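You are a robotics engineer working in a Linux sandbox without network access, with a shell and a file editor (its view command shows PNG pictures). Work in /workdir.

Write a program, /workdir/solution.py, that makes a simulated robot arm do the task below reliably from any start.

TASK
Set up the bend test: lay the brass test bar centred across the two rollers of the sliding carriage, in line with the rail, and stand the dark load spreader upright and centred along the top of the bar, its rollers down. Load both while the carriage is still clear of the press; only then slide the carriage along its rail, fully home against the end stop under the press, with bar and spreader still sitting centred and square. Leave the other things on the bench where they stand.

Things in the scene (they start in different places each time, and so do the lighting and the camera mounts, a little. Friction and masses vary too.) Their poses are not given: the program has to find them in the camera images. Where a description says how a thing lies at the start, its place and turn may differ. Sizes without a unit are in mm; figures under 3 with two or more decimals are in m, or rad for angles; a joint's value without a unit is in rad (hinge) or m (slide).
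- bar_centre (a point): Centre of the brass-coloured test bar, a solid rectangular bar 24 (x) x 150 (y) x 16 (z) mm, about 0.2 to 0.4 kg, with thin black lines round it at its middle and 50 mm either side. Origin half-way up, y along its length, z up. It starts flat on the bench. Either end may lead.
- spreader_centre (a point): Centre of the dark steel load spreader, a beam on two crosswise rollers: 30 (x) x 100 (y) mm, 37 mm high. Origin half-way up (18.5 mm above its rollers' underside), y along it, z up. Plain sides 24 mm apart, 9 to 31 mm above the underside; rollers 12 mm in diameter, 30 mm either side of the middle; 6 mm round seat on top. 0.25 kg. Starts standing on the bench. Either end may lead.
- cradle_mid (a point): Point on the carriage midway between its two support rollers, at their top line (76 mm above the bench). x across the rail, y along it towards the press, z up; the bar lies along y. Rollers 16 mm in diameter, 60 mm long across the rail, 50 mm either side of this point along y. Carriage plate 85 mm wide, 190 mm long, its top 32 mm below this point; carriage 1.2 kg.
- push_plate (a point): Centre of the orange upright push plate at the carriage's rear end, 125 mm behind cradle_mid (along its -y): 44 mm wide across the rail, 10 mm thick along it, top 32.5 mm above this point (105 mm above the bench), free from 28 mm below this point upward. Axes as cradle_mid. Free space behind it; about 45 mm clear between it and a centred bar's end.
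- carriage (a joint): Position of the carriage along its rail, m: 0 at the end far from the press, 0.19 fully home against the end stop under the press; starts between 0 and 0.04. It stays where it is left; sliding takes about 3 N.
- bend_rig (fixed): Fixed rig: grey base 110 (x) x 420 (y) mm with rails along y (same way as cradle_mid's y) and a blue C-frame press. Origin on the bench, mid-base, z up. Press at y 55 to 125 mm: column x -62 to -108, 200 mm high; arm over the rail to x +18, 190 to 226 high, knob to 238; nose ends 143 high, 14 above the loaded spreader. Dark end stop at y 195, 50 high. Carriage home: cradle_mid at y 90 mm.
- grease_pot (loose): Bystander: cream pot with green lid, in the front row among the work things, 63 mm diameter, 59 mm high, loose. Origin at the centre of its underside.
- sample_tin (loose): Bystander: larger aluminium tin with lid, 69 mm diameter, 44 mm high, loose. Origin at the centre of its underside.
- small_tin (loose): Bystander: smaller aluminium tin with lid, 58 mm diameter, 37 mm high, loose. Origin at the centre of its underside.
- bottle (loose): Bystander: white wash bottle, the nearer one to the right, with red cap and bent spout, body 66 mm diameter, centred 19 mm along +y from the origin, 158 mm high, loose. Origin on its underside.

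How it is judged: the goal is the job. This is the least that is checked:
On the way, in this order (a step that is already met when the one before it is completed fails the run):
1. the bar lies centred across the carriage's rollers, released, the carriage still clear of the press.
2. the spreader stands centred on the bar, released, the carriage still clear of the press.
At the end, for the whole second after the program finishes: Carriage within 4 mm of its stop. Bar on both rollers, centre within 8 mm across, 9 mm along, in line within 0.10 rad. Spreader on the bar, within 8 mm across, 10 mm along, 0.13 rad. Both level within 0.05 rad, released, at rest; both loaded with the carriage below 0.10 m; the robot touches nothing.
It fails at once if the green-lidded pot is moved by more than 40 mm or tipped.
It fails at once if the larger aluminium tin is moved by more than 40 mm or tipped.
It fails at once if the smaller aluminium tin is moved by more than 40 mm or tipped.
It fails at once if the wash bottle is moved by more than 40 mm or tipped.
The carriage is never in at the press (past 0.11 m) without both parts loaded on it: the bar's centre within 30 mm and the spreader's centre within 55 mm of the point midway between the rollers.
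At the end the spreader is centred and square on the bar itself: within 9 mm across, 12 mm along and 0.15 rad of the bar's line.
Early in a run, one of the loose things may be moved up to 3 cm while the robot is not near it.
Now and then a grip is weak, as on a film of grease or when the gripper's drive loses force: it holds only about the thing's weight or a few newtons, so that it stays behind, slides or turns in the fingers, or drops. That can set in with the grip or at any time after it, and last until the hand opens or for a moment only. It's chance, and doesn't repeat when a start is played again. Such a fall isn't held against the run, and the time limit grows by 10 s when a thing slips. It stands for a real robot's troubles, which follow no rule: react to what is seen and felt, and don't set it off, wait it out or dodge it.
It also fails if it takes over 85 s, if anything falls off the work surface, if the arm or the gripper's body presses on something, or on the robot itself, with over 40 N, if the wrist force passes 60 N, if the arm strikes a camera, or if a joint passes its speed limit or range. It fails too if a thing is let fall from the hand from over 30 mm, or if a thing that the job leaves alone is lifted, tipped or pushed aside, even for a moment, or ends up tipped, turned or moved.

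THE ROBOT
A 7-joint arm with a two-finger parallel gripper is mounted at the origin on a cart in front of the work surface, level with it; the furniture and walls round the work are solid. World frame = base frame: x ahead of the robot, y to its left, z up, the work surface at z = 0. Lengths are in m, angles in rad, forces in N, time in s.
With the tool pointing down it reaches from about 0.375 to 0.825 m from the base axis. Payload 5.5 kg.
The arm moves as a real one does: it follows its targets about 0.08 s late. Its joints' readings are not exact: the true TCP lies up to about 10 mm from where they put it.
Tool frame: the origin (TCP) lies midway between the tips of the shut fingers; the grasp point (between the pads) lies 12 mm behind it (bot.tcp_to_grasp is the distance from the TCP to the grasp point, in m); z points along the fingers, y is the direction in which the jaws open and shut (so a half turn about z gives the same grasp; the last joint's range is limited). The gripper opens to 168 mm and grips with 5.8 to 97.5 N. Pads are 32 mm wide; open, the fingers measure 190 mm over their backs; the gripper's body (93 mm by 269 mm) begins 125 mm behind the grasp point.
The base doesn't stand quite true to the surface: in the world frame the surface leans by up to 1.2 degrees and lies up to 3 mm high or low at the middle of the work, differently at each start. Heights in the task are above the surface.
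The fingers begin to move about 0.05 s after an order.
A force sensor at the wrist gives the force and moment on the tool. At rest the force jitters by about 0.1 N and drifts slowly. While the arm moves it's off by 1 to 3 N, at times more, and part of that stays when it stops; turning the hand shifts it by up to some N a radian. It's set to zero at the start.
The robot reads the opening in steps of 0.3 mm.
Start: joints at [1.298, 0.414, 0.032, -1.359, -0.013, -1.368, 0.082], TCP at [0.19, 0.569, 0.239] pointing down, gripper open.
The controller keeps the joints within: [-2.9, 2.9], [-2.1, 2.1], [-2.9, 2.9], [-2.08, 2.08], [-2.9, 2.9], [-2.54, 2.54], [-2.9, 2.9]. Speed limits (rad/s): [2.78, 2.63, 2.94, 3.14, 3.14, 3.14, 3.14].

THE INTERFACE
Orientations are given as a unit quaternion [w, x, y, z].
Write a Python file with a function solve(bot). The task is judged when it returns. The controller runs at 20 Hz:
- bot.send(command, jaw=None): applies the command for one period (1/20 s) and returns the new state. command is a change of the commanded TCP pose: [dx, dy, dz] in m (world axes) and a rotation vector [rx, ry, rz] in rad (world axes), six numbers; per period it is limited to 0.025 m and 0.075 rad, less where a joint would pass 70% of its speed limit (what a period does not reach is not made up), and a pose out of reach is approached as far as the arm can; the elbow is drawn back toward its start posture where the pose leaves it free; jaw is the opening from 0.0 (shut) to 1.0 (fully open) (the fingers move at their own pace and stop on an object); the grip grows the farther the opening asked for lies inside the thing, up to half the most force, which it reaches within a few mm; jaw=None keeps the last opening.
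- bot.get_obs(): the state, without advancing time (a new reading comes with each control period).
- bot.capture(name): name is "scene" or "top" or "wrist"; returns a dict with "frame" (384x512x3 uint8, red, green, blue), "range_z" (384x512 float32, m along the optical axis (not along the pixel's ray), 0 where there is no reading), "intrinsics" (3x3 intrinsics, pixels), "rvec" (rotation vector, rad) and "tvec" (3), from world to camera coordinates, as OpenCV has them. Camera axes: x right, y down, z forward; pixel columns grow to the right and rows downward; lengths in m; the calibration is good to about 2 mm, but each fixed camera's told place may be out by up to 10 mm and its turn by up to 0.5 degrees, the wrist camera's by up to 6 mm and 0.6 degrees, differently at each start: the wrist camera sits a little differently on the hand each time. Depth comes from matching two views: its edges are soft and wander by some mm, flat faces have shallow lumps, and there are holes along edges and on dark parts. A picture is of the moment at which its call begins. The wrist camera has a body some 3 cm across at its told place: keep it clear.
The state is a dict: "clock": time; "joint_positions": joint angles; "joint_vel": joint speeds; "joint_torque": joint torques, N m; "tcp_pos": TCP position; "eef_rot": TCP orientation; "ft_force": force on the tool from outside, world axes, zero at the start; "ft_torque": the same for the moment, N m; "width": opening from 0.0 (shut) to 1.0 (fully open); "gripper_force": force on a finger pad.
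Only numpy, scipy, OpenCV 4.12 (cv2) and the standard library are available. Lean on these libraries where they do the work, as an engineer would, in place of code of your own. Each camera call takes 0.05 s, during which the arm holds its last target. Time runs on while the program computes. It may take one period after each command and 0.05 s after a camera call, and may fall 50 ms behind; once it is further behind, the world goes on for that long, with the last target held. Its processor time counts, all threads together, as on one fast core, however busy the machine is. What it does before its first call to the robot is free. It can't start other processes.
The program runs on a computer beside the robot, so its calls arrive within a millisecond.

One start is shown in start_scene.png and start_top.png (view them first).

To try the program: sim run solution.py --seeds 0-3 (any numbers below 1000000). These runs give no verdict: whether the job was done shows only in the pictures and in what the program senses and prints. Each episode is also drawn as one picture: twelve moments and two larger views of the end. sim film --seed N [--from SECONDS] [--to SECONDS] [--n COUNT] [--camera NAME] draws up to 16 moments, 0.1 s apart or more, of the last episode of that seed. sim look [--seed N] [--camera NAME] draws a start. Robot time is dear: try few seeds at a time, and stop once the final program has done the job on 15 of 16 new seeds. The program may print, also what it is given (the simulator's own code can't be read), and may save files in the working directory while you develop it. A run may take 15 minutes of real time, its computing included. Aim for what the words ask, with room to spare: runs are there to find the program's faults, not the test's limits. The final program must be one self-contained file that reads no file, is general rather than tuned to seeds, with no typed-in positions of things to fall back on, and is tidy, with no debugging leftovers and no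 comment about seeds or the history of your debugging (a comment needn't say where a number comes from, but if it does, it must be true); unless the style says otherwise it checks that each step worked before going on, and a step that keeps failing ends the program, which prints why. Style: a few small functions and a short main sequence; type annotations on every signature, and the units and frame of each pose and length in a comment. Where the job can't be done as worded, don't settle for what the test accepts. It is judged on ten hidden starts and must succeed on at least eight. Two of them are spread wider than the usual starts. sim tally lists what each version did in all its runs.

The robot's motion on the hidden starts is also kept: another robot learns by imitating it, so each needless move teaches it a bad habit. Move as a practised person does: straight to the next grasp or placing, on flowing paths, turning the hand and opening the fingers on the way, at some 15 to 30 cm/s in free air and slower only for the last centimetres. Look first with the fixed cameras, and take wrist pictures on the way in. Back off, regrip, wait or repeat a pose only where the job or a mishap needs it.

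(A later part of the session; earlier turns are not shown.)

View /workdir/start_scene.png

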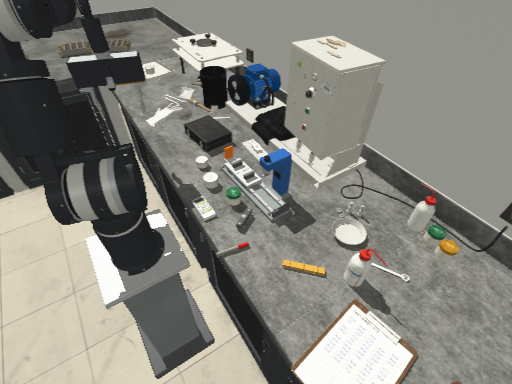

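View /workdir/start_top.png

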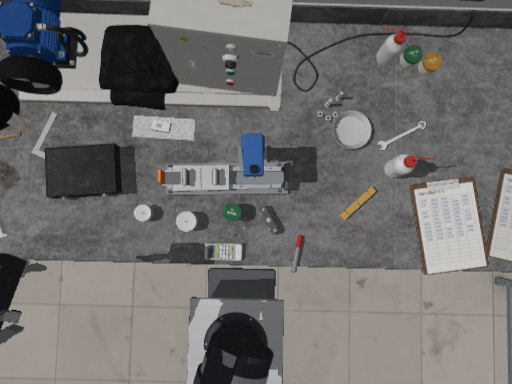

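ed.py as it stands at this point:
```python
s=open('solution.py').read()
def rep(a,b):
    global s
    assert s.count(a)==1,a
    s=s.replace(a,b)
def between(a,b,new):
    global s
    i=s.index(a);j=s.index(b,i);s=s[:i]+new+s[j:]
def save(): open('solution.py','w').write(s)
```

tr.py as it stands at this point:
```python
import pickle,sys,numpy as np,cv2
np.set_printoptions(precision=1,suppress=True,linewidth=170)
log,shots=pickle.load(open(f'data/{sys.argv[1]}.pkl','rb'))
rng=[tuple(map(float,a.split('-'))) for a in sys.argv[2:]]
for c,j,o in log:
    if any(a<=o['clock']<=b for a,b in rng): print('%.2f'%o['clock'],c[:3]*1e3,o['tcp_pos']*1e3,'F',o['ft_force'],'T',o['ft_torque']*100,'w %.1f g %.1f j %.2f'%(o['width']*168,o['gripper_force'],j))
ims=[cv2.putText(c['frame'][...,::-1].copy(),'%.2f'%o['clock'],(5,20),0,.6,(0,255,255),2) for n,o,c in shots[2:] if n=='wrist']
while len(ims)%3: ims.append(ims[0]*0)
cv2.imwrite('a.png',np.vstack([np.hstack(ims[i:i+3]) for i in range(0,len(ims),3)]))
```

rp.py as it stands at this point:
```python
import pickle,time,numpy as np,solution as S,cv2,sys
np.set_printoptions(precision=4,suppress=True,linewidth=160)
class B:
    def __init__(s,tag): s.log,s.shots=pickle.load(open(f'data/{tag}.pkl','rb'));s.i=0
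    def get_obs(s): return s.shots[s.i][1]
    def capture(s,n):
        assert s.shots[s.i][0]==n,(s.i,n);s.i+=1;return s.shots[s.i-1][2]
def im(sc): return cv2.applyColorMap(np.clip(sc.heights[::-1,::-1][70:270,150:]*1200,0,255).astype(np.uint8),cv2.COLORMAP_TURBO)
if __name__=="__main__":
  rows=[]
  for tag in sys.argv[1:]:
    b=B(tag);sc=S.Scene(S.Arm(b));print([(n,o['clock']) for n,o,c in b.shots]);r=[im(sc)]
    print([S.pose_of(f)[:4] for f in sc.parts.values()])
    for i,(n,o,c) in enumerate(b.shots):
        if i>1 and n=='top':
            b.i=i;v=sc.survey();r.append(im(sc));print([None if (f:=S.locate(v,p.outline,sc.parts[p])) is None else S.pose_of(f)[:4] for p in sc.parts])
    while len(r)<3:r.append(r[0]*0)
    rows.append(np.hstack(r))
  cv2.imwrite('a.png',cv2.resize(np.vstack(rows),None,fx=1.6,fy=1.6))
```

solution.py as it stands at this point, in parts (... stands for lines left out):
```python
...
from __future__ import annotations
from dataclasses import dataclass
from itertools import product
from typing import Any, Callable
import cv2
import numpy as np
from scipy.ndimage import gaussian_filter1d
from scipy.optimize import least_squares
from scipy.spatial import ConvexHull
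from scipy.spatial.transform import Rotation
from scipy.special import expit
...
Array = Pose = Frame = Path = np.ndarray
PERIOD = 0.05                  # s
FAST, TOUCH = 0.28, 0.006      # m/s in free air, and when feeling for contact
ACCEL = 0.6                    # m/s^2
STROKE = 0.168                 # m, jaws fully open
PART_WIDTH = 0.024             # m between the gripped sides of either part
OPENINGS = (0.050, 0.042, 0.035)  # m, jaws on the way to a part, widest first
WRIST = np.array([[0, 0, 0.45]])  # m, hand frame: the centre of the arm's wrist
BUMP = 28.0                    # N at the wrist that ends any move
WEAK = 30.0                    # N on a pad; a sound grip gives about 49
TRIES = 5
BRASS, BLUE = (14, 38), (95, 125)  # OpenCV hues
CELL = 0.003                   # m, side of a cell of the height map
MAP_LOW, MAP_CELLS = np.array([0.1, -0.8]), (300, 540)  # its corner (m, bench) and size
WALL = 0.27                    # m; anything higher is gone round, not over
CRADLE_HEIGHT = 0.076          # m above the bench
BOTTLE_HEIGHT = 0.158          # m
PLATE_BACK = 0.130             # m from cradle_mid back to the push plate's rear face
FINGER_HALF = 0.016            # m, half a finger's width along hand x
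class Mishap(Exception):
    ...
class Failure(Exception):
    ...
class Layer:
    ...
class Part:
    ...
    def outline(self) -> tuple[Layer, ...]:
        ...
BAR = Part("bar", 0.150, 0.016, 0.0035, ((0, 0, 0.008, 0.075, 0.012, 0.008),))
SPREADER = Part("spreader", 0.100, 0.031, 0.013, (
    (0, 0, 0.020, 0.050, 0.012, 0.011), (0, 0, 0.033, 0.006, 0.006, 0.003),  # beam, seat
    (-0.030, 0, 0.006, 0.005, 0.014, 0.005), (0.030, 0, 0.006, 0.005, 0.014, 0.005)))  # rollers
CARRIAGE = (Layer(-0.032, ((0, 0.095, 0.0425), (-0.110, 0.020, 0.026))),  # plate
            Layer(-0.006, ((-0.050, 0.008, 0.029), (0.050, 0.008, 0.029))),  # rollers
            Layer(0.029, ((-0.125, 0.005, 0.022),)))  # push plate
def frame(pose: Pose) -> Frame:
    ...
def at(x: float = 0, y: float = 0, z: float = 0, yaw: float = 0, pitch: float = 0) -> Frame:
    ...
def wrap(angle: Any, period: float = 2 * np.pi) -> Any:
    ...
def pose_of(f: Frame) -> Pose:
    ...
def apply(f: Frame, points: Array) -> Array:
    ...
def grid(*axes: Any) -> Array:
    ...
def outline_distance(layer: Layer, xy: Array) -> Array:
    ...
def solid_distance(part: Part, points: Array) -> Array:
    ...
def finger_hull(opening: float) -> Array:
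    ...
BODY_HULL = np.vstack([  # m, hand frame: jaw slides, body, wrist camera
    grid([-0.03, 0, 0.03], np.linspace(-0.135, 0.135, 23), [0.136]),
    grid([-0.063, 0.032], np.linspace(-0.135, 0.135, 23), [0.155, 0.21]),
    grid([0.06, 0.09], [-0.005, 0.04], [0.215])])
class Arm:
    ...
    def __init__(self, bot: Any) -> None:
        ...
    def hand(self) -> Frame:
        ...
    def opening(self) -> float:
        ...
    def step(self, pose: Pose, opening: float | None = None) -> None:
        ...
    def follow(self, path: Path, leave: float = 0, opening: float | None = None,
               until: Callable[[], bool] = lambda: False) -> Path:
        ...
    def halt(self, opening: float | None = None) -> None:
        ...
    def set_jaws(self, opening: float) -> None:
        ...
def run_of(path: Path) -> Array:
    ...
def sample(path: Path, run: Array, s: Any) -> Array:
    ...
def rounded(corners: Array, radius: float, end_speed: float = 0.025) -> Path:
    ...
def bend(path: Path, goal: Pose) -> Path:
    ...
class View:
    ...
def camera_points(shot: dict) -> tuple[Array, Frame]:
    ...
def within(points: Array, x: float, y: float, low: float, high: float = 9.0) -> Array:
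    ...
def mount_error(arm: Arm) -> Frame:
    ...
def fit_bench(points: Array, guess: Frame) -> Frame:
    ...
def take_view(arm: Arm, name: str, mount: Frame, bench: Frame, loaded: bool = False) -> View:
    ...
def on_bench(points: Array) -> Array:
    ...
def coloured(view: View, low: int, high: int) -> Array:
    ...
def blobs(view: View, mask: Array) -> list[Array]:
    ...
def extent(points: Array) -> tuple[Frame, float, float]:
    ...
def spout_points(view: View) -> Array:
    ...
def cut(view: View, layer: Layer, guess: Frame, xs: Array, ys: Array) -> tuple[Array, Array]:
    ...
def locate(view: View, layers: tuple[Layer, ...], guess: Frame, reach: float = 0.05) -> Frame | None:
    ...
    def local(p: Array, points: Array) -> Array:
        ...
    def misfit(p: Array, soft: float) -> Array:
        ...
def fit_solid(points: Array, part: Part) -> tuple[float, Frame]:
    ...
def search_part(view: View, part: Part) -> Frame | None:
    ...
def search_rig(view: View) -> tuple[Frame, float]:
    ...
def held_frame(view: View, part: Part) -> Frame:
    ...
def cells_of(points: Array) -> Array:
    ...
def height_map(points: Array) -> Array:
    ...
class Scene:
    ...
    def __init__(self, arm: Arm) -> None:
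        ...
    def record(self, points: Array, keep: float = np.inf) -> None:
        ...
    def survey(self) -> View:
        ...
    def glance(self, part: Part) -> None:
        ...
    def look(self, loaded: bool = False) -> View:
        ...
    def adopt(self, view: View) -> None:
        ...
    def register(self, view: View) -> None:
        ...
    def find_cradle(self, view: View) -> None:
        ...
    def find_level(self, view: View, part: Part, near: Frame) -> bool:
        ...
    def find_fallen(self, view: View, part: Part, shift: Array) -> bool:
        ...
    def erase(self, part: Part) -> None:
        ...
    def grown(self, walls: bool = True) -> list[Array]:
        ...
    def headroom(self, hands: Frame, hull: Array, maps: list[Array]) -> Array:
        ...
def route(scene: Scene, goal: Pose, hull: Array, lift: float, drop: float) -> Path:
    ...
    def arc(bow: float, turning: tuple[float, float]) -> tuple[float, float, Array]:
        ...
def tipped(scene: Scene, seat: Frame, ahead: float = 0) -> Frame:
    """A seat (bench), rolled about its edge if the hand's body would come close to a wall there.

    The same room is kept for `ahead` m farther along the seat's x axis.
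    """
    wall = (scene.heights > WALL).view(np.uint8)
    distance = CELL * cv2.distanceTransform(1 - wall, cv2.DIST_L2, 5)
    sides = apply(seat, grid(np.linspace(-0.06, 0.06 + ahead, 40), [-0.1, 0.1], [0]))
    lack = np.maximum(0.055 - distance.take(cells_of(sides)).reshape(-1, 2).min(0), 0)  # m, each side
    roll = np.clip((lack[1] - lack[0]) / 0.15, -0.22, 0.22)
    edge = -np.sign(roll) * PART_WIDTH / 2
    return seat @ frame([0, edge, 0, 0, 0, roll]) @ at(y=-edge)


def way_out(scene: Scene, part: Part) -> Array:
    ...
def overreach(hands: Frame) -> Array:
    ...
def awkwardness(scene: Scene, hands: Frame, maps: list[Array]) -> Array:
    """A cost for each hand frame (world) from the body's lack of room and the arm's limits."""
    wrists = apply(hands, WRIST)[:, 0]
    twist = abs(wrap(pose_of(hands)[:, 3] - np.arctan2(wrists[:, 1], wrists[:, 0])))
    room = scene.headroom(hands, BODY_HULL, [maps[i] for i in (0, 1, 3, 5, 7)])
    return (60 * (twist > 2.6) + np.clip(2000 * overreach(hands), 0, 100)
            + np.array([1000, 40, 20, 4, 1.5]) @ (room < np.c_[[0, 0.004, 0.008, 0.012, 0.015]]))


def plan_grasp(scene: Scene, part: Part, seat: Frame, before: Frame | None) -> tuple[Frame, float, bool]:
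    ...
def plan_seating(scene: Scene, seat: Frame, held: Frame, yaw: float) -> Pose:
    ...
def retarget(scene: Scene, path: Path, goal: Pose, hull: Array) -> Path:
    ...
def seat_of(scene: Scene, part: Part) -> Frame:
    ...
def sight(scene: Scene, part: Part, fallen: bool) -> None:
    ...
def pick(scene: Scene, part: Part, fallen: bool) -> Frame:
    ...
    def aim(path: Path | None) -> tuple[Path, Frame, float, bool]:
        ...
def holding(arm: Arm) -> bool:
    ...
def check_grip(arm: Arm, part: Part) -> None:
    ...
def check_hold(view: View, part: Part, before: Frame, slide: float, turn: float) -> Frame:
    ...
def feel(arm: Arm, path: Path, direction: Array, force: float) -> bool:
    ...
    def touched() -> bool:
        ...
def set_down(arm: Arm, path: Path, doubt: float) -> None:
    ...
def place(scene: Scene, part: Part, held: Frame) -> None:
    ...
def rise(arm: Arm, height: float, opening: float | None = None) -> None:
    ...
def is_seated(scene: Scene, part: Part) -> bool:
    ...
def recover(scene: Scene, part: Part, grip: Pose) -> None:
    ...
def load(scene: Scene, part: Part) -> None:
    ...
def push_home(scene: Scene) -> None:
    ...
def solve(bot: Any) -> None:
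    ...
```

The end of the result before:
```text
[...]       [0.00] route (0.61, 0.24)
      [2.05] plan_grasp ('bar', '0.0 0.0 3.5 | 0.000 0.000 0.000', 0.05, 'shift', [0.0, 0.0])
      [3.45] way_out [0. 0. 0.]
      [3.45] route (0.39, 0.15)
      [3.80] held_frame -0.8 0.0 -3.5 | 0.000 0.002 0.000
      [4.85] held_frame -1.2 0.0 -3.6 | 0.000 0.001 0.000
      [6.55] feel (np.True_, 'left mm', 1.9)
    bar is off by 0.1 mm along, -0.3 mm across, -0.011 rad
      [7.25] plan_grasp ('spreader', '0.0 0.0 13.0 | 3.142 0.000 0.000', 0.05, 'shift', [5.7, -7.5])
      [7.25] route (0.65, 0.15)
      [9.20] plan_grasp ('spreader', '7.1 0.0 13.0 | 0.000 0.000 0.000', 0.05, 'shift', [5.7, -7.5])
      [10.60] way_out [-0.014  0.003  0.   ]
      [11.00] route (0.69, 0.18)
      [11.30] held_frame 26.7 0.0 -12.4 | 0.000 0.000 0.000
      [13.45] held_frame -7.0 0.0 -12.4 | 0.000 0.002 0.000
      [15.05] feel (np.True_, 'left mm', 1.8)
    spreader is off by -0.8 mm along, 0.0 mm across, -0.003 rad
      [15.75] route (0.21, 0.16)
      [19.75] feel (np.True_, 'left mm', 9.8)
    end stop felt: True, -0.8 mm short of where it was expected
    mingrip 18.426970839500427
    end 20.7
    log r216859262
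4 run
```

```bash
cd /workdir; python3 - <<'E'
from ed import *
rep('''    edge = -np.sign(roll) * PART_WIDTH / 2
    return seat @ frame([0, edge, 0, 0, 0, roll]) @ at(y=-edge)''','''    pivot = PART_WIDTH / 2  # a part let go on its edge settles flat about its middle
    return seat @ frame([0, 0, pivot * (1 + abs(roll)), 0, 0, roll]) @ at(z=-pivot)''')
rep("rolled about its edge if the hand's body would come close to a wall there.","rolled a little if the hand's body would come close to a wall there.")
rep("[1000, 40, 20, 4, 1.5]","[1000, 40, 20, 4, 0.6]")
save()
E
cat > inj.py <<'E'

_rng=np.random.default_rng()
_st={'n':0,'held':0,'left':0,'which':WHICH,'at':int(_rng.integers(14,42)),'prev':False}
def inject(s,c,j):
    g=bool(s.log) and s.log[-1][2]['gripper_force']>45 and j==0 and s.log[-1][2]['width']>.1
    if g and not _st['prev'] and _st['left']==0: _st['n']+=1;_st['held']=0
    _st['prev']=g
    if g: _st['held']+=1
    if g and _st['n']==_st['which'] and _st['held']==_st['at']:
        _st['left']=3;print('INJECT drop',s.log[-1][2]['clock'],s.log[-1][2]['tcp_pos'].round(3))
    if _st['left']>0:
        _st['left']-=1;return c,(0.155 if j==0 else j)
    return c,j
E
sed 's/WHICH/2/' inj.py > i2.py; sed 's/WHICH/1/' inj.py > i1.py
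python3 mkdev.py i2.py; sim run dev.py --seeds 18-21 | grep -v "drawn\|printed\|route\|way_out"; python3 mkdev.py i1.py; sim run dev.py --seeds 22-24 | grep -v "printed\|route\|way_out"
```

```text
seed 18: stopped at 11.07 s: the arm or the gripper's body pressed on something with over 40 N (gripper body/arm wrist3 on control_box_c1) (11.07 s)
  peaks (forces smoothed over 0.04 s; joint_speed as a share of its limit): {'wrist_N': 83.2, 'joint_speed': 0.36}
      [0.00] plan_grasp ('bar', '0.0 0.0 3.5 | 3.142 0.000 0.000', 0.05, 'shift', [0.0, 0.0])
      [1.95] plan_grasp ('bar', '0.0 0.0 3.5 | 3.142 0.000 0.000', 0.05, 'shift', [0.0, 0.0])
      [3.30] plan_grasp ('bar', '0.0 0.0 3.5 | 3.142 0.000 0.000', 0.05, 'shift', [-9.0, -6.0])
    the hand met something
      [5.65] plan_grasp ('bar', '0.0 0.0 3.5 | 0.000 0.000 0.000', 0.05, 'shift', [-9.0, -6.0])
      [5.65] plan_grasp ('bar', '0.0 0.0 3.5 | 0.000 0.000 0.000', 0.05, 'shift', [-9.0, -6.0])
      [7.35] held_frame -0.4 0.0 -3.2 | 0.000 0.001 0.000
      [9.00] held_frame 0.1 0.0 -3.3 | 0.000 0.001 0.000
    INJECT drop 9.0 [ 0.598 -0.058  0.154]
    the bar is not on its seat
      [10.70] plan_grasp ('bar', '0.0 0.0 3.5 | 3.142 0.000 0.000', 0.05, 'shift', [-8.9, -9.6])
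seed 19: ran (24.1 s)
  peaks (forces smoothed over 0.04 s; joint_speed as a share of its limit): {'wrist_N': 10.67, 'joint_speed': 0.3}
      [0.00] plan_grasp ('bar', '0.0 0.0 3.5 | 3.142 0.000 0.000', 0.05, 'shift', [0.0, 0.0])
      [1.80] plan_grasp ('bar', '0.0 0.0 3.5 | 3.142 0.000 0.000', 0.05, 'shift', [-9.0, -18.0])
      [3.50] held_frame -1.9 0.0 -3.6 | 0.000 0.001 0.000
      [4.80] held_frame -1.4 0.0 -3.7 | 0.000 0.001 0.000
      [6.45] feel (np.True_, 'left mm', 1.9)
    bar is off by -0.1 mm along, -1.0 mm across, -0.007 rad
      [7.15] plan_grasp ('spreader', '0.0 0.0 13.0 | 3.142 0.000 0.000', 0.05, 'shift', [-11.0, -10.7])
      [8.80] plan_grasp ('spreader', '0.0 0.0 13.0 | 3.142 0.000 0.000', 0.05, 'shift', [-11.0, -10.7])
      [10.55] held_frame -1.8 0.0 -13.0 | 0.000 0.000 0.000
    INJECT drop 11.0 [ 0.427 -0.061  0.094]
    the spreader is not in the grip
      [11.95] plan_grasp ('spreader', '0.0 0.0 13.0 | 0.000 0.000 0.000', 0.05, 'shift', [-11.0, -10.7])
      [12.35] plan_grasp ('spreader', '0.0 0.0 13.0 | 0.000 0.000 0.000', 0.05, 'shift', [-11.0, -10.7])
      [14.00] held_frame -1.2 0.0 -13.3 | 0.000 0.001 0.000
      [15.45] held_frame -0.7 0.0 -13.4 | 0.000 -0.000 0.000
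      [17.15] feel (np.True_, 'left mm', 1.6)
    spreader is off by -1.2 mm along, -0.0 mm across, -0.010 rad
      [21.85] feel (np.True_, 'left mm', 8.7)
    end stop felt: True, -1.0 mm short of where it was expected
    mingrip 0.0
    end 22.8
    log r216977328
seed 20: ran (16.25 s)
  peaks (forces smoothed over 0.04 s; joint_speed as a share of its limit): {'wrist_N': 49.84, 'joint_speed': 0.25}
      [0.00] plan_grasp ('bar', '0.0 0.0 3.5 | 3.142 0.000 0.000', 0.05, 'shift', [0.0, 0.0])
      [2.35] plan_grasp ('bar', '0.0 0.0 3.5 | 3.142 0.000 0.000', 0.05, 'shift', [0.0, 0.0])
      [3.75] plan_grasp ('bar', '0.0 0.0 3.5 | 3.142 0.000 0.000', 0.05, 'shift', [-3.0, 15.0])
      [5.50] held_frame 0.9 0.0 -2.0 | 0.000 -0.002 0.000
      [8.00] held_frame 0.9 0.0 -2.1 | 0.000 -0.002 0.000
      [9.45] feel (np.True_, 'left mm', 2.6)
    bar is off by 1.3 mm along, -1.0 mm across, 0.000 rad
      [10.15] plan_grasp ('spreader', '0.0 0.0 13.0 | 0.000 0.000 0.000', 0.05, 'shift', [-1.8, 9.1])
      [11.25] plan_grasp ('spreader', '0.0 0.0 13.0 | 0.000 0.000 0.000', 0.05, 'shift', [-1.8, 9.1])
      [12.95] held_frame -1.2 0.0 -12.6 | 0.000 0.003 0.000
      [14.10] held_frame -1.2 0.0 -12.6 | 0.000 0.004 0.000
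    INJECT drop 14.55 [0.581 0.119 0.118]
    the hand met something
    stopped: the hand met something
    mingrip 19.08569186925888
    end 14.95
    log r216954793
seed 21: ran (27.7 s, 0.05 s of it while the program computed)
  peaks (forces smoothed over 0.04 s; joint_speed as a share of its limit): {'wrist_N': 12.97, 'joint_speed': 0.25}
      [0.00] plan_grasp ('bar', '0.0 0.0 3.5 | 3.142 0.000 0.000', 0.05, 'shift', [0.0, 0.0])
      [3.40] plan_grasp ('bar', '0.0 0.0 3.5 | 3.142 0.000 0.000', 0.05, 'shift', [0.0, 0.0])
      [4.80] plan_grasp ('bar', '0.0 0.0 3.5 | 3.142 0.000 0.000', 0.05, 'shift', [-12.0, -6.0])
      [6.55] held_frame 0.5 0.0 -1.7 | 0.000 0.001 0.000
      [9.20] held_frame 0.1 0.0 -1.8 | 0.000 0.001 0.000
      [10.75] feel (np.True_, 'left mm', 2.0)
    bar is off by -1.8 mm along, -0.9 mm across, 0.006 rad
      [11.45] plan_grasp ('spreader', '0.0 0.0 15.4 | 3.142 0.150 0.000', 0.05, 'shift', [-12.5, -9.2])
      [12.75] plan_grasp ('spreader', '0.0 0.0 15.4 | 3.142 0.150 0.000', 0.05, 'shift', [-12.5, -9.2])
      [14.45] held_frame 2.6 0.0 -15.1 | 0.000 -0.150 0.000
    INJECT drop 15.1 [0.443 0.202 0.123]
    the spreader is not in the grip
      [16.05] plan_grasp ('spreader', '-14.3 -0.0 17.7 | 3.142 0.300 0.000', 0.035, 'shift', [-12.5, -9.2])
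      [16.60] plan_grasp ('spreader', '-21.4 -0.0 17.7 | 3.142 0.300 0.000', 0.042, 'shift', [-12.5, -9.2])
      [18.20] held_frame -14.1 0.0 -23.0 | 0.000 -0.297 0.000
      [18.90] held_frame -14.2 0.0 -23.0 | 0.000 -0.298 0.000
      [20.45] feel (np.True_, 'left mm', 2.7)
    spreader is off by 1.9 mm along, -1.3 mm across, 0.006 rad
      [25.45] feel (np.True_, 'left mm', 7.5)
    end stop felt: True, -2.3 mm short of where it was expected
    mingrip 0.0
    end 26.4
    log r216975324
4 run
seed 22: ran (1.4 s)
  peaks (forces smoothed over 0.04 s; joint_speed as a share of its limit): {'wrist_N': 0.04, 'joint_speed': 0.0}
    stopped: the spreader is not to be seen
    mingrip 99
    end 0
    log r216996446
seed 23: ran (26.45 s)
  peaks (forces smoothed over 0.04 s; joint_speed as a share of its limit): {'wrist_N': 13.04, 'joint_speed': 0.3}
      [0.00] plan_grasp ('bar', '0.0 0.0 3.5 | 0.000 0.000 0.000', 0.05, 'shift', [0.0, 0.0])
      [2.05] plan_grasp ('bar', '0.0 0.0 3.5 | 0.000 0.000 0.000', 0.05, 'shift', [-9.0, 3.0])
      [3.75] held_frame -0.7 0.0 -3.6 | 0.000 0.001 0.000
    INJECT drop 4.5 [0.543 0.168 0.14 ]
    the bar is not between the fingers
      [5.75] plan_grasp ('bar', '0.0 0.0 3.5 | 0.000 0.000 0.000', 0.05, 'shift', [-9.0, 3.0])
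      [6.40] plan_grasp ('bar', '0.0 0.0 3.5 | 0.000 0.000 0.000', 0.05, 'shift', [-9.0, 3.0])
      [8.35] held_frame -0.2 0.0 -3.5 | 0.000 0.003 0.000
      [9.05] held_frame -0.7 0.0 -3.5 | 0.000 0.003 0.000
      [10.75] feel (np.True_, 'left mm', 1.9)
    bar is off by 0.5 mm along, -0.3 mm across, 0.004 rad
      [11.45] plan_grasp ('spreader', '-7.1 -0.0 15.4 | 0.000 0.150 0.000', 0.05, 'shift', [-6.3, 5.6])
      [13.60] plan_grasp ('spreader', '-21.4 -0.0 17.7 | 0.000 0.300 0.000', 0.05, 'shift', [-6.3, 5.6])
      [15.50] held_frame 24.5 0.0 -10.8 | 0.000 -0.294 0.000
      [17.75] held_frame 24.6 0.0 -10.9 | 0.000 -0.295 0.000
      [19.30] feel (np.True_, 'left mm', 2.1)
    spreader is off by -0.8 mm along, 0.8 mm across, 0.002 rad
      [24.20] feel (np.True_, 'left mm', 8.7)
    end stop felt: True, -0.5 mm short of where it was expected
    mingrip 0.0
    end 25.15
    log r217047581
seed 24: ran (16.3 s)
  peaks (forces smoothed over 0.04 s; joint_speed as a share of its limit): {'wrist_N': 32.47, 'joint_speed': 0.26}
      [0.00] plan_grasp ('bar', '0.0 0.0 3.5 | 3.142 0.000 0.000', 0.05, 'shift', [0.0, 0.0])
      [2.20] plan_grasp ('bar', '0.0 0.0 3.5 | 3.142 0.000 0.000', 0.05, 'shift', [6.0, -12.0])
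      [3.90] held_frame -1.4 0.0 -3.2 | 0.000 0.003 0.000
    INJECT drop 4.35 [0.427 0.182 0.087]
    the bar is not in the grip
      [5.30] plan_grasp ('bar', '0.0 0.0 3.5 | 0.000 0.000 0.000', 0.05, 'shift', [6.0, -12.0])
      [5.60] plan_grasp ('bar', '0.0 0.0 3.5 | 0.000 0.000 0.000', 0.05, 'shift', [6.0, -12.0])
    the hand met something
      [7.90] plan_grasp ('bar', '0.0 0.0 3.5 | 0.000 0.000 0.000', 0.05, 'shift', [6.0, -12.0])
      [7.90] plan_grasp ('bar', '0.0 0.0 3.5 | 0.000 0.000 0.000', 0.05, 'shift', [6.0, -12.0])
    the hand met something
      [10.25] plan_grasp ('bar', '0.0 0.0 3.5 | 0.000 0.000 0.000', 0.05, 'shift', [6.0, -12.0])
      [10.25] plan_grasp ('bar', '0.0 0.0 3.5 | 0.000 0.000 0.000', 0.05, 'shift', [6.0, -12.0])
    the hand met something
      [12.60] plan_grasp ('bar', '0.0 0.0 3.5 | 0.000 0.000 0.000', 0.05, 'shift', [6.0, -12.0])
      [12.60] plan_grasp ('bar', '0.0 0.0 3.5 | 0.000 0.000 0.000', 0.05, 'shift', [6.0, -12.0])
    the hand met something
    stopped: the bar could not be loaded in 5 tries
    mingrip 0.0
    end 14.95
    log r217029032
seed 23 drawn, picture: /workdir/pics/film_39_23.png
seed 24 drawn, picture: /workdir/pics/film_39_24.png
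3 run
```

```bash
cd /workdir; ls pics | grep "_18\|_20\|_22"; python3 tr.py r216954793 14.3-15; python3 tr.py r217029032 6.5-7.3; sim look --seed 22 --camera top; sim film --seed 18 --from 4.2 --to 11.1 --n 16
```

View /workdir/a.png

```text
film_36_18.png
film_36_20.png
14.30 [ 1.1 -0.5 -9.6] [580.1 124.3 161.4] F [-1.7  1.   0.5] T [ 2.7 -3.4 -0.6] w 23.8 g 48.7 j 0.00
14.35 [ 0.5 -0.2 -8.2] [583.1 121.  150.9] F [ 3.7 -0.1 -2.7] T [ -8.3 -32.2  -0.5] w 23.8 g 48.7 j 0.00
14.40 [ 0.2 -0.1 -6.8] [583.1 118.9 140. ] F [ 2.2 -0.8 -3.5] T [ -8.4 -12.5  -0.2] w 23.8 g 48.7 j 0.00
14.45 [ 0.1 -0.1 -5.4] [581.9 118.2 130.5] F [ 0.3 -0.7 -3.1] T [-5.   1.4 -0.2] w 23.8 g 48.7 j 0.00
14.50 [ 0.  -0.  -4.4] [581.2 118.5 123.2] F [ 0.3  0.2 -4.2] T [-1.2  2.  -0.4] w 23.8 g 48.7 j 0.00
14.55 [ 0.  -0.  -3.5] [580.9 119.4 118. ] F [-0.3 -0.1 -4.4] T [ 4.8  2.7 -0.7] w 23.8 g 48.7 j 0.00
14.60 [ 0.  -0.  -2.8] [581.1 120.6 114.5] F [-0.2  0.  -3.5] T [ 7.4  1.7 -1.2] w 23.8 g 48.7 j 0.00
14.65 [ 0.  -0.  -2.3] [581.6 121.5 112. ] F [-0.3 -0.2 -0.6] T [ 8.3 -0.1 -0.9] w 25.4 g 0.0 j 0.00
14.70 [ 0.  -0.  -1.8] [582.  122.2 110.1] F [-0.2  0.6  1.1] T [6.9 4.7 0.5] w 25.7 g 0.0 j 0.00
14.75 [ 0.  -0.  -1.5] [582.3 122.6 108.4] F [ 0.5  0.5 -0.1] T [ 8.8  0.6 -0.3] w 26.0 g 0.0 j 0.00
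14.80 [ 0.  -0.  -1.2] [582.6 122.4 107.2] F [-4.5  3.8 38.5] T [ 99.6 131.1   6.5] w 23.5 g 48.8 j 0.00
14.85 [0.5 1.9 3.9] [582.8 122.1 107. ] F [-10.2   1.9  55. ] T [ 46.8 287.   -1.1] w 23.5 g 48.7 j 0.00
14.90 [-0.1  0.   1.5] [583.1 122.2 107.1] F [-5.9 -2.6 35.8] T [-77.3 170.   -2.2] w 23.5 g 48.7 j 0.00
14.95 [ 0.5 -0.3 -1.5] [583.4 122.7 107.6] F [-0.3 -1.1  4. ] T [-23.4   6.3  -0.6] w 23.5 g 48.7 j 0.00
6.50 [ 0.   0.  -1.5] [445.6 189.    5.6] F [-0.2  0.3  0.1] T [-1.2  2.3 -0.6] w 50.2 g 0.0 j 0.30
6.55 [ 0.   0.  -0.7] [445.5 189.    3.8] F [ 0.6  0.3 -0.3] T [-1.4  2.1 -0.8] w 50.2 g 0.0 j 0.30
6.60 [0. 0. 0.] [445.4 188.9   2.5] F [ 0.7  0.  -0.7] T [-0.9  1.2 -0.9] w 50.2 g 0.0 j 0.14
6.65 [0. 0. 0.] [445.1 188.8   1.9] F [ 0.3  0.1 -0.3] T [-3.7  3.5 -0.5] w 45.2 g 0.0 j 0.14
6.70 [0. 0. 0.] [445.1 188.8   1.8] F [0.3 0.2 0.2] T [-2.4  2.  -0.8] w 36.5 g 0.0 j 0.14
6.75 [0. 0. 0.] [445.2 188.9   1.7] F [0.1 0.3 0.2] T [-2.1  2.2 -0.7] w 28.2 g 0.0 j 0.14
6.80 [0. 0. 0.] [445.1 188.9   1.6] F [-0.5 -0.5  0.4] T [-20.1  10.2  -1.3] w 25.1 g 0.3 j 0.14
6.85 [0. 0. 0.] [444.9 189.    1.5] F [ 0.2 -0.6  0.4] T [-18.7  -1.2  -1.4] w 24.1 g 0.4 j 0.14
6.90 [0. 0. 0.] [444.9 189.    1.5] F [-0.8 -2.9 15.8] T [-79.4  24.7  -4.4] w 23.8 g 19.0 j 0.00
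6.95 [0. 0. 0.] [444.9 189.    1.5] F [-4.3 -1.3 25.1] T [-30.9 112.7   4.8] w 23.8 g 48.8 j 0.00
7.00 [ 0.  -0.   1.5] [444.9 189.    1.4] F [-6.6 -1.2 32.8] T [-26.3 169.7  10.2] w 23.8 g 48.8 j 0.00
7.05 [-0.2  0.5 -1.3] [445.  189.    1.5] F [-0.4 -1.   3.3] T [-35.7  15.4   1.7] w 23.8 g 48.7 j 0.00
7.10 [0. 0. 0.] [445.  189.3   1.5] F [ 0.4 -2.4 12. ] T [-78.4  -7.8  -2.5] w 23.8 g 48.8 j 0.25
7.15 [0. 0. 0.] [444.7 189.6   1.3] F [ 1.3 -0.2  0.7] T [-1.2 -7.3 -0.7] w 28.5 g 0.0 j 0.25
7.20 [0. 0. 0.] [444.3 189.8   1.1] F [0.2 0.3 0.4] T [ 1.7  2.8 -0.5] w 36.5 g 0.0 j 0.25
7.25 [0. 0. 0.] [444.1 189.6   0.9] F [-0.   0.1  0.1] T [-0.6  2.5 -0.6] w 39.9 g 0.0 j 0.25
7.30 [0. 0. 0.] [444.  189.4   0.8] F [ 0.4  0.1 -0.2] T [-1.6  1.9 -1.1] w 41.2 g 0.0 j 0.25
picture: /workdir/pics/look_1.png
picture: /workdir/pics/part_3_18.png
```

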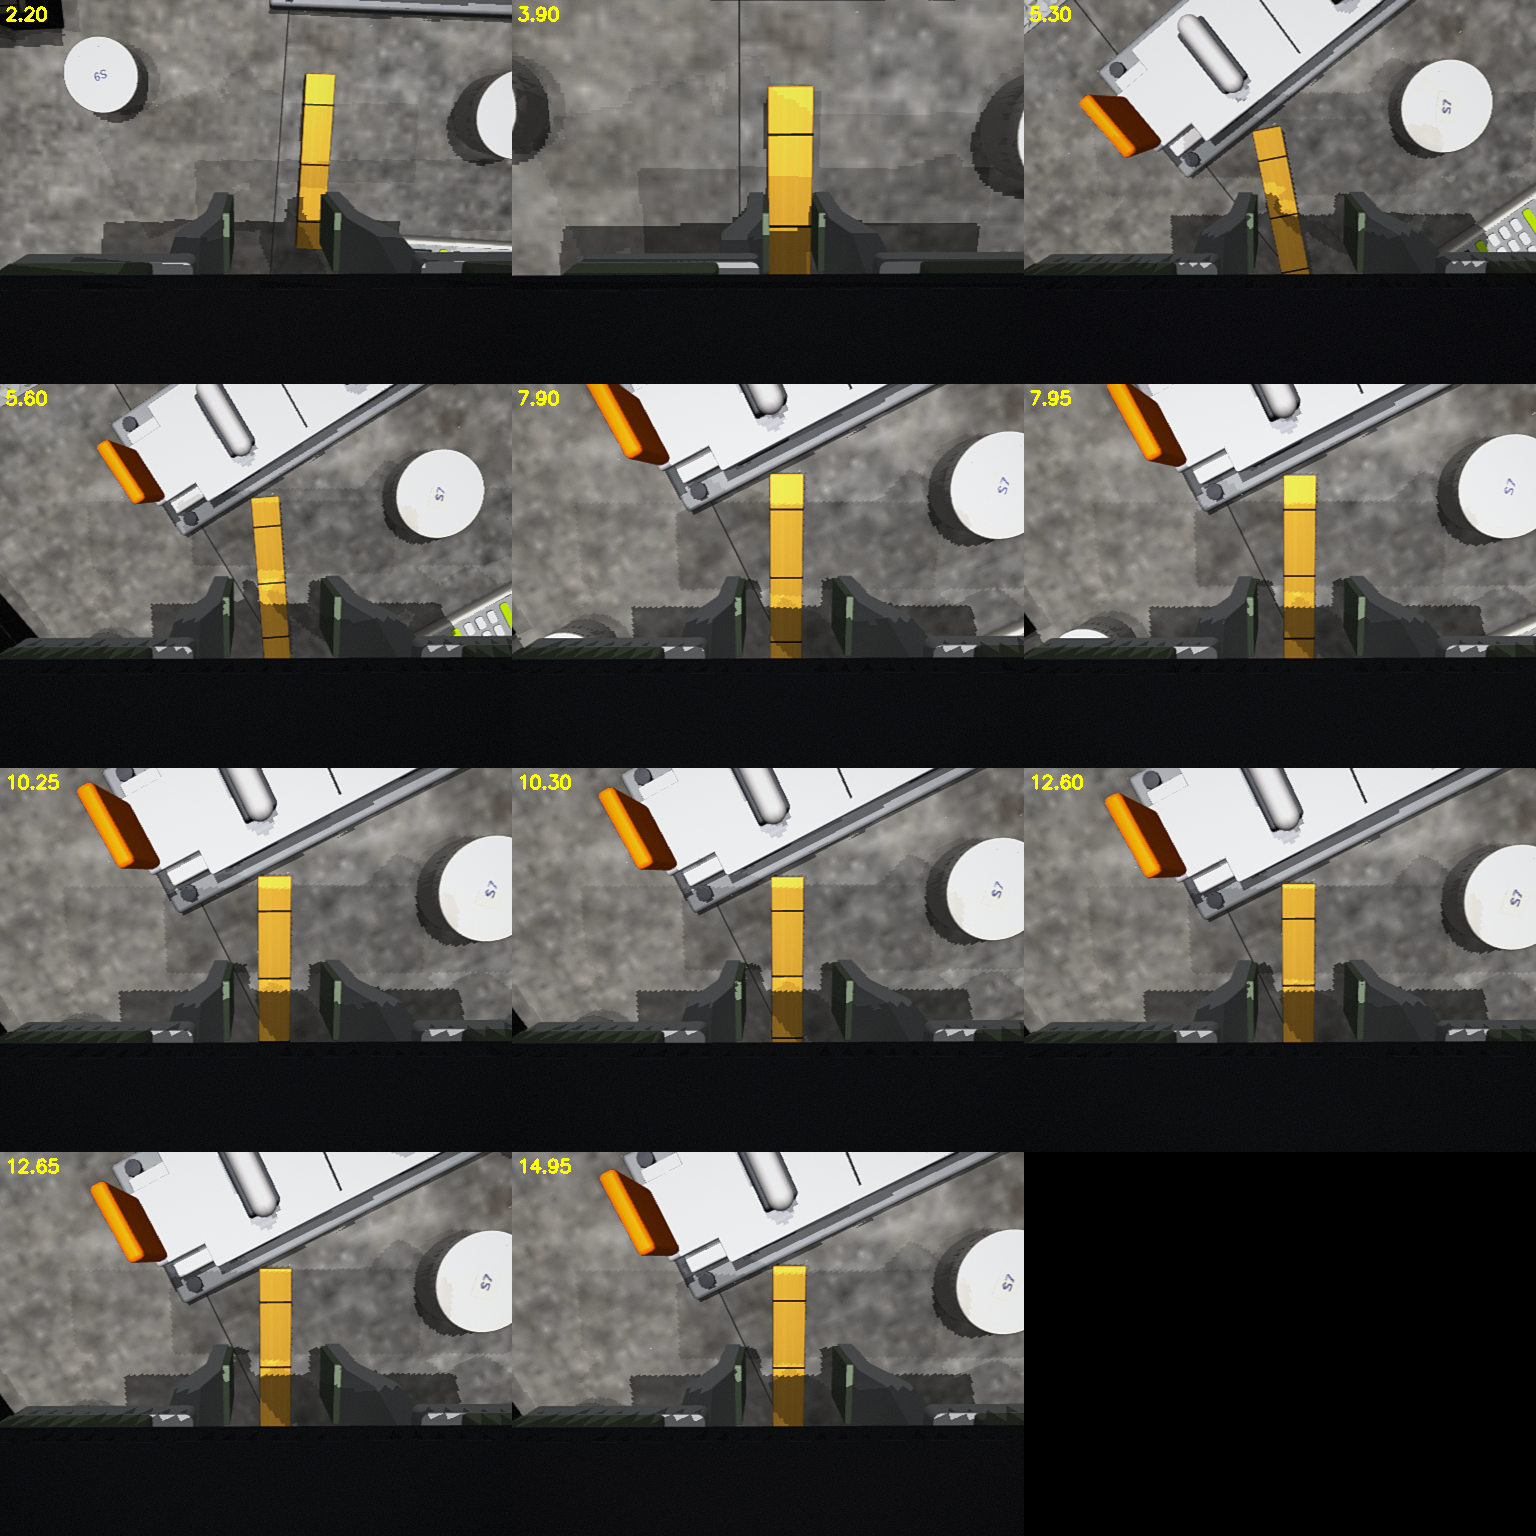

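View /workdir/pics/film_36_18.png

```bash
cd /workdir; cat > rp9.py <<'E'
from rp import *
b=B('r216996446');a=S.Arm(b);b.i=1;v=S.take_view(a,'top',S.at(),S.at());h=v.points[...,2]
hc=cv2.applyColorMap(np.clip(np.nan_to_num(h)*3000,0,255).astype(np.uint8),cv2.COLORMAP_TURBO)
s=np.s_[120:280,90:440];cv2.imwrite('a.png',cv2.resize(np.vstack([b.shots[1][2]['frame'][...,::-1][s],hc[s]]),None,fx=3.5,fy=3.5,interpolation=0))
m=(abs(h-.031)<.01)&~S.coloured(v,*S.BRASS)
for p in S.blobs(v,m):
    g,L,W=S.extent(p);print(g[:2,3],L,W,p[:,2].std(),S.locate(v,S.SPREADER.outline,g,.01) is not None)
E
python3 rp9.py
```

View /workdir/a.png

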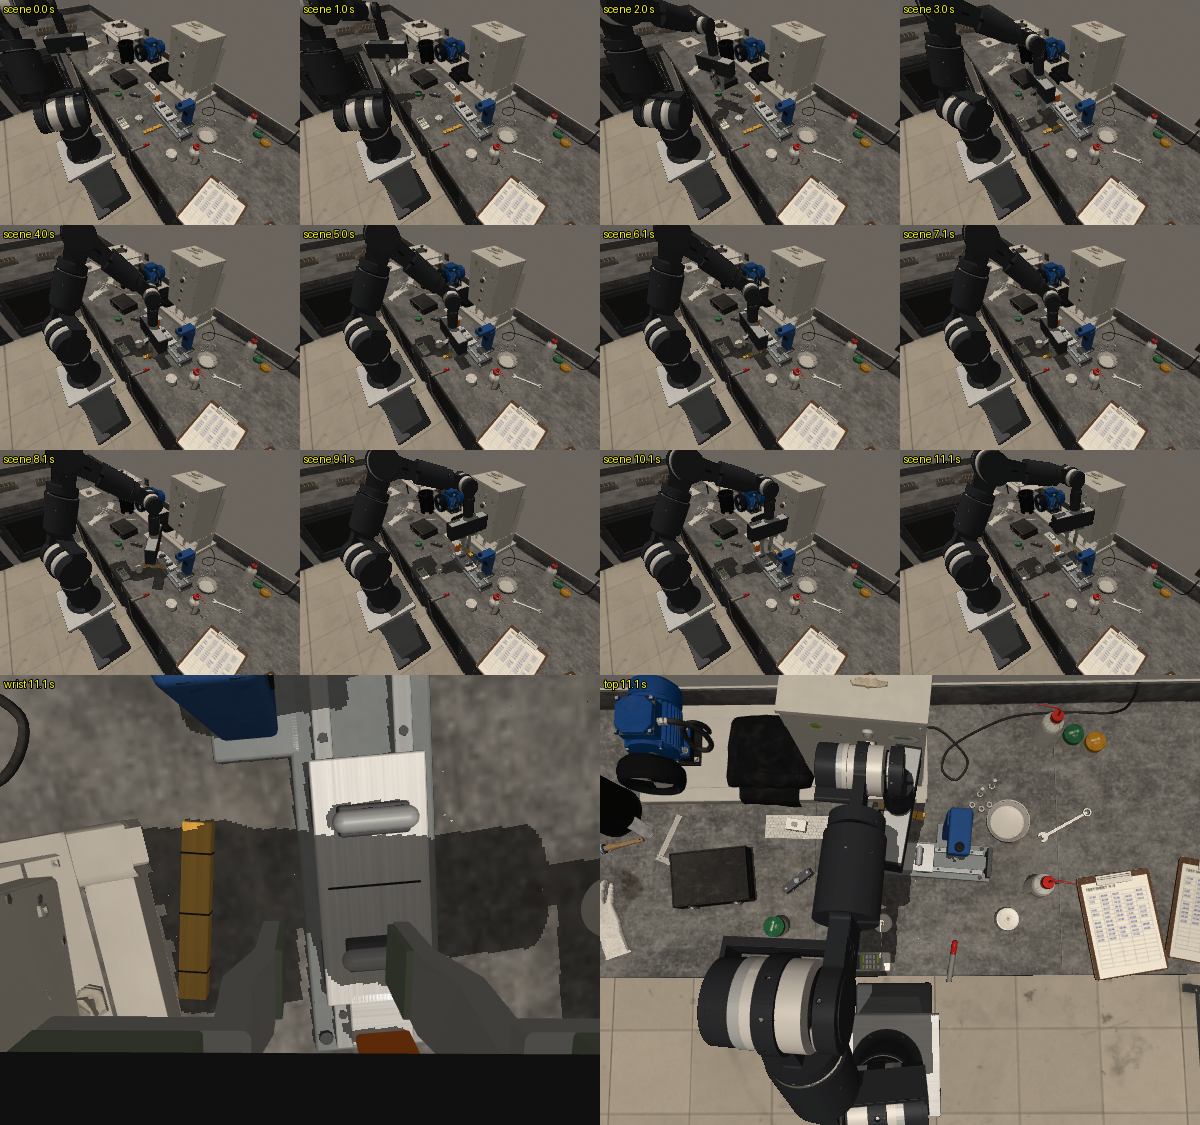

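```text
[ 0.8051 -0.0495] 0.2009856537610837 0.01923490072722448 0.005689113 False
[0.7998 0.1992] 0.27421081744601733 0.009492238192157294 0.006126445 False
[0.7313 0.2748] 0.05988419934075279 0.03269054541376214 0.0020644448 False
[ 0.6295 -0.1003] 0.42302510201183074 0.1199969300204211 0.0058138105 False
[ 0.573  -0.4729] 0.07166334637329308 0.029371832277988126 0.0061633703 False
[0.5159 0.4369] 0.16665256433353212 0.06839088162760604 0.0057150032 False
[0.4807 0.6046] 0.10445726941690696 0.02088487989788139 0.006468566 False
[ 0.4733 -0.1189] 0.09492995822287159 0.019540749109696814 0.003190756 False
[ 0.4534 -0.3264] 0.052410810885655294 0.049311522438931464 0.0043995054 False
[0.4126 0.2648] 0.08047986070322992 0.07425267398661649 0.005746943 False
```

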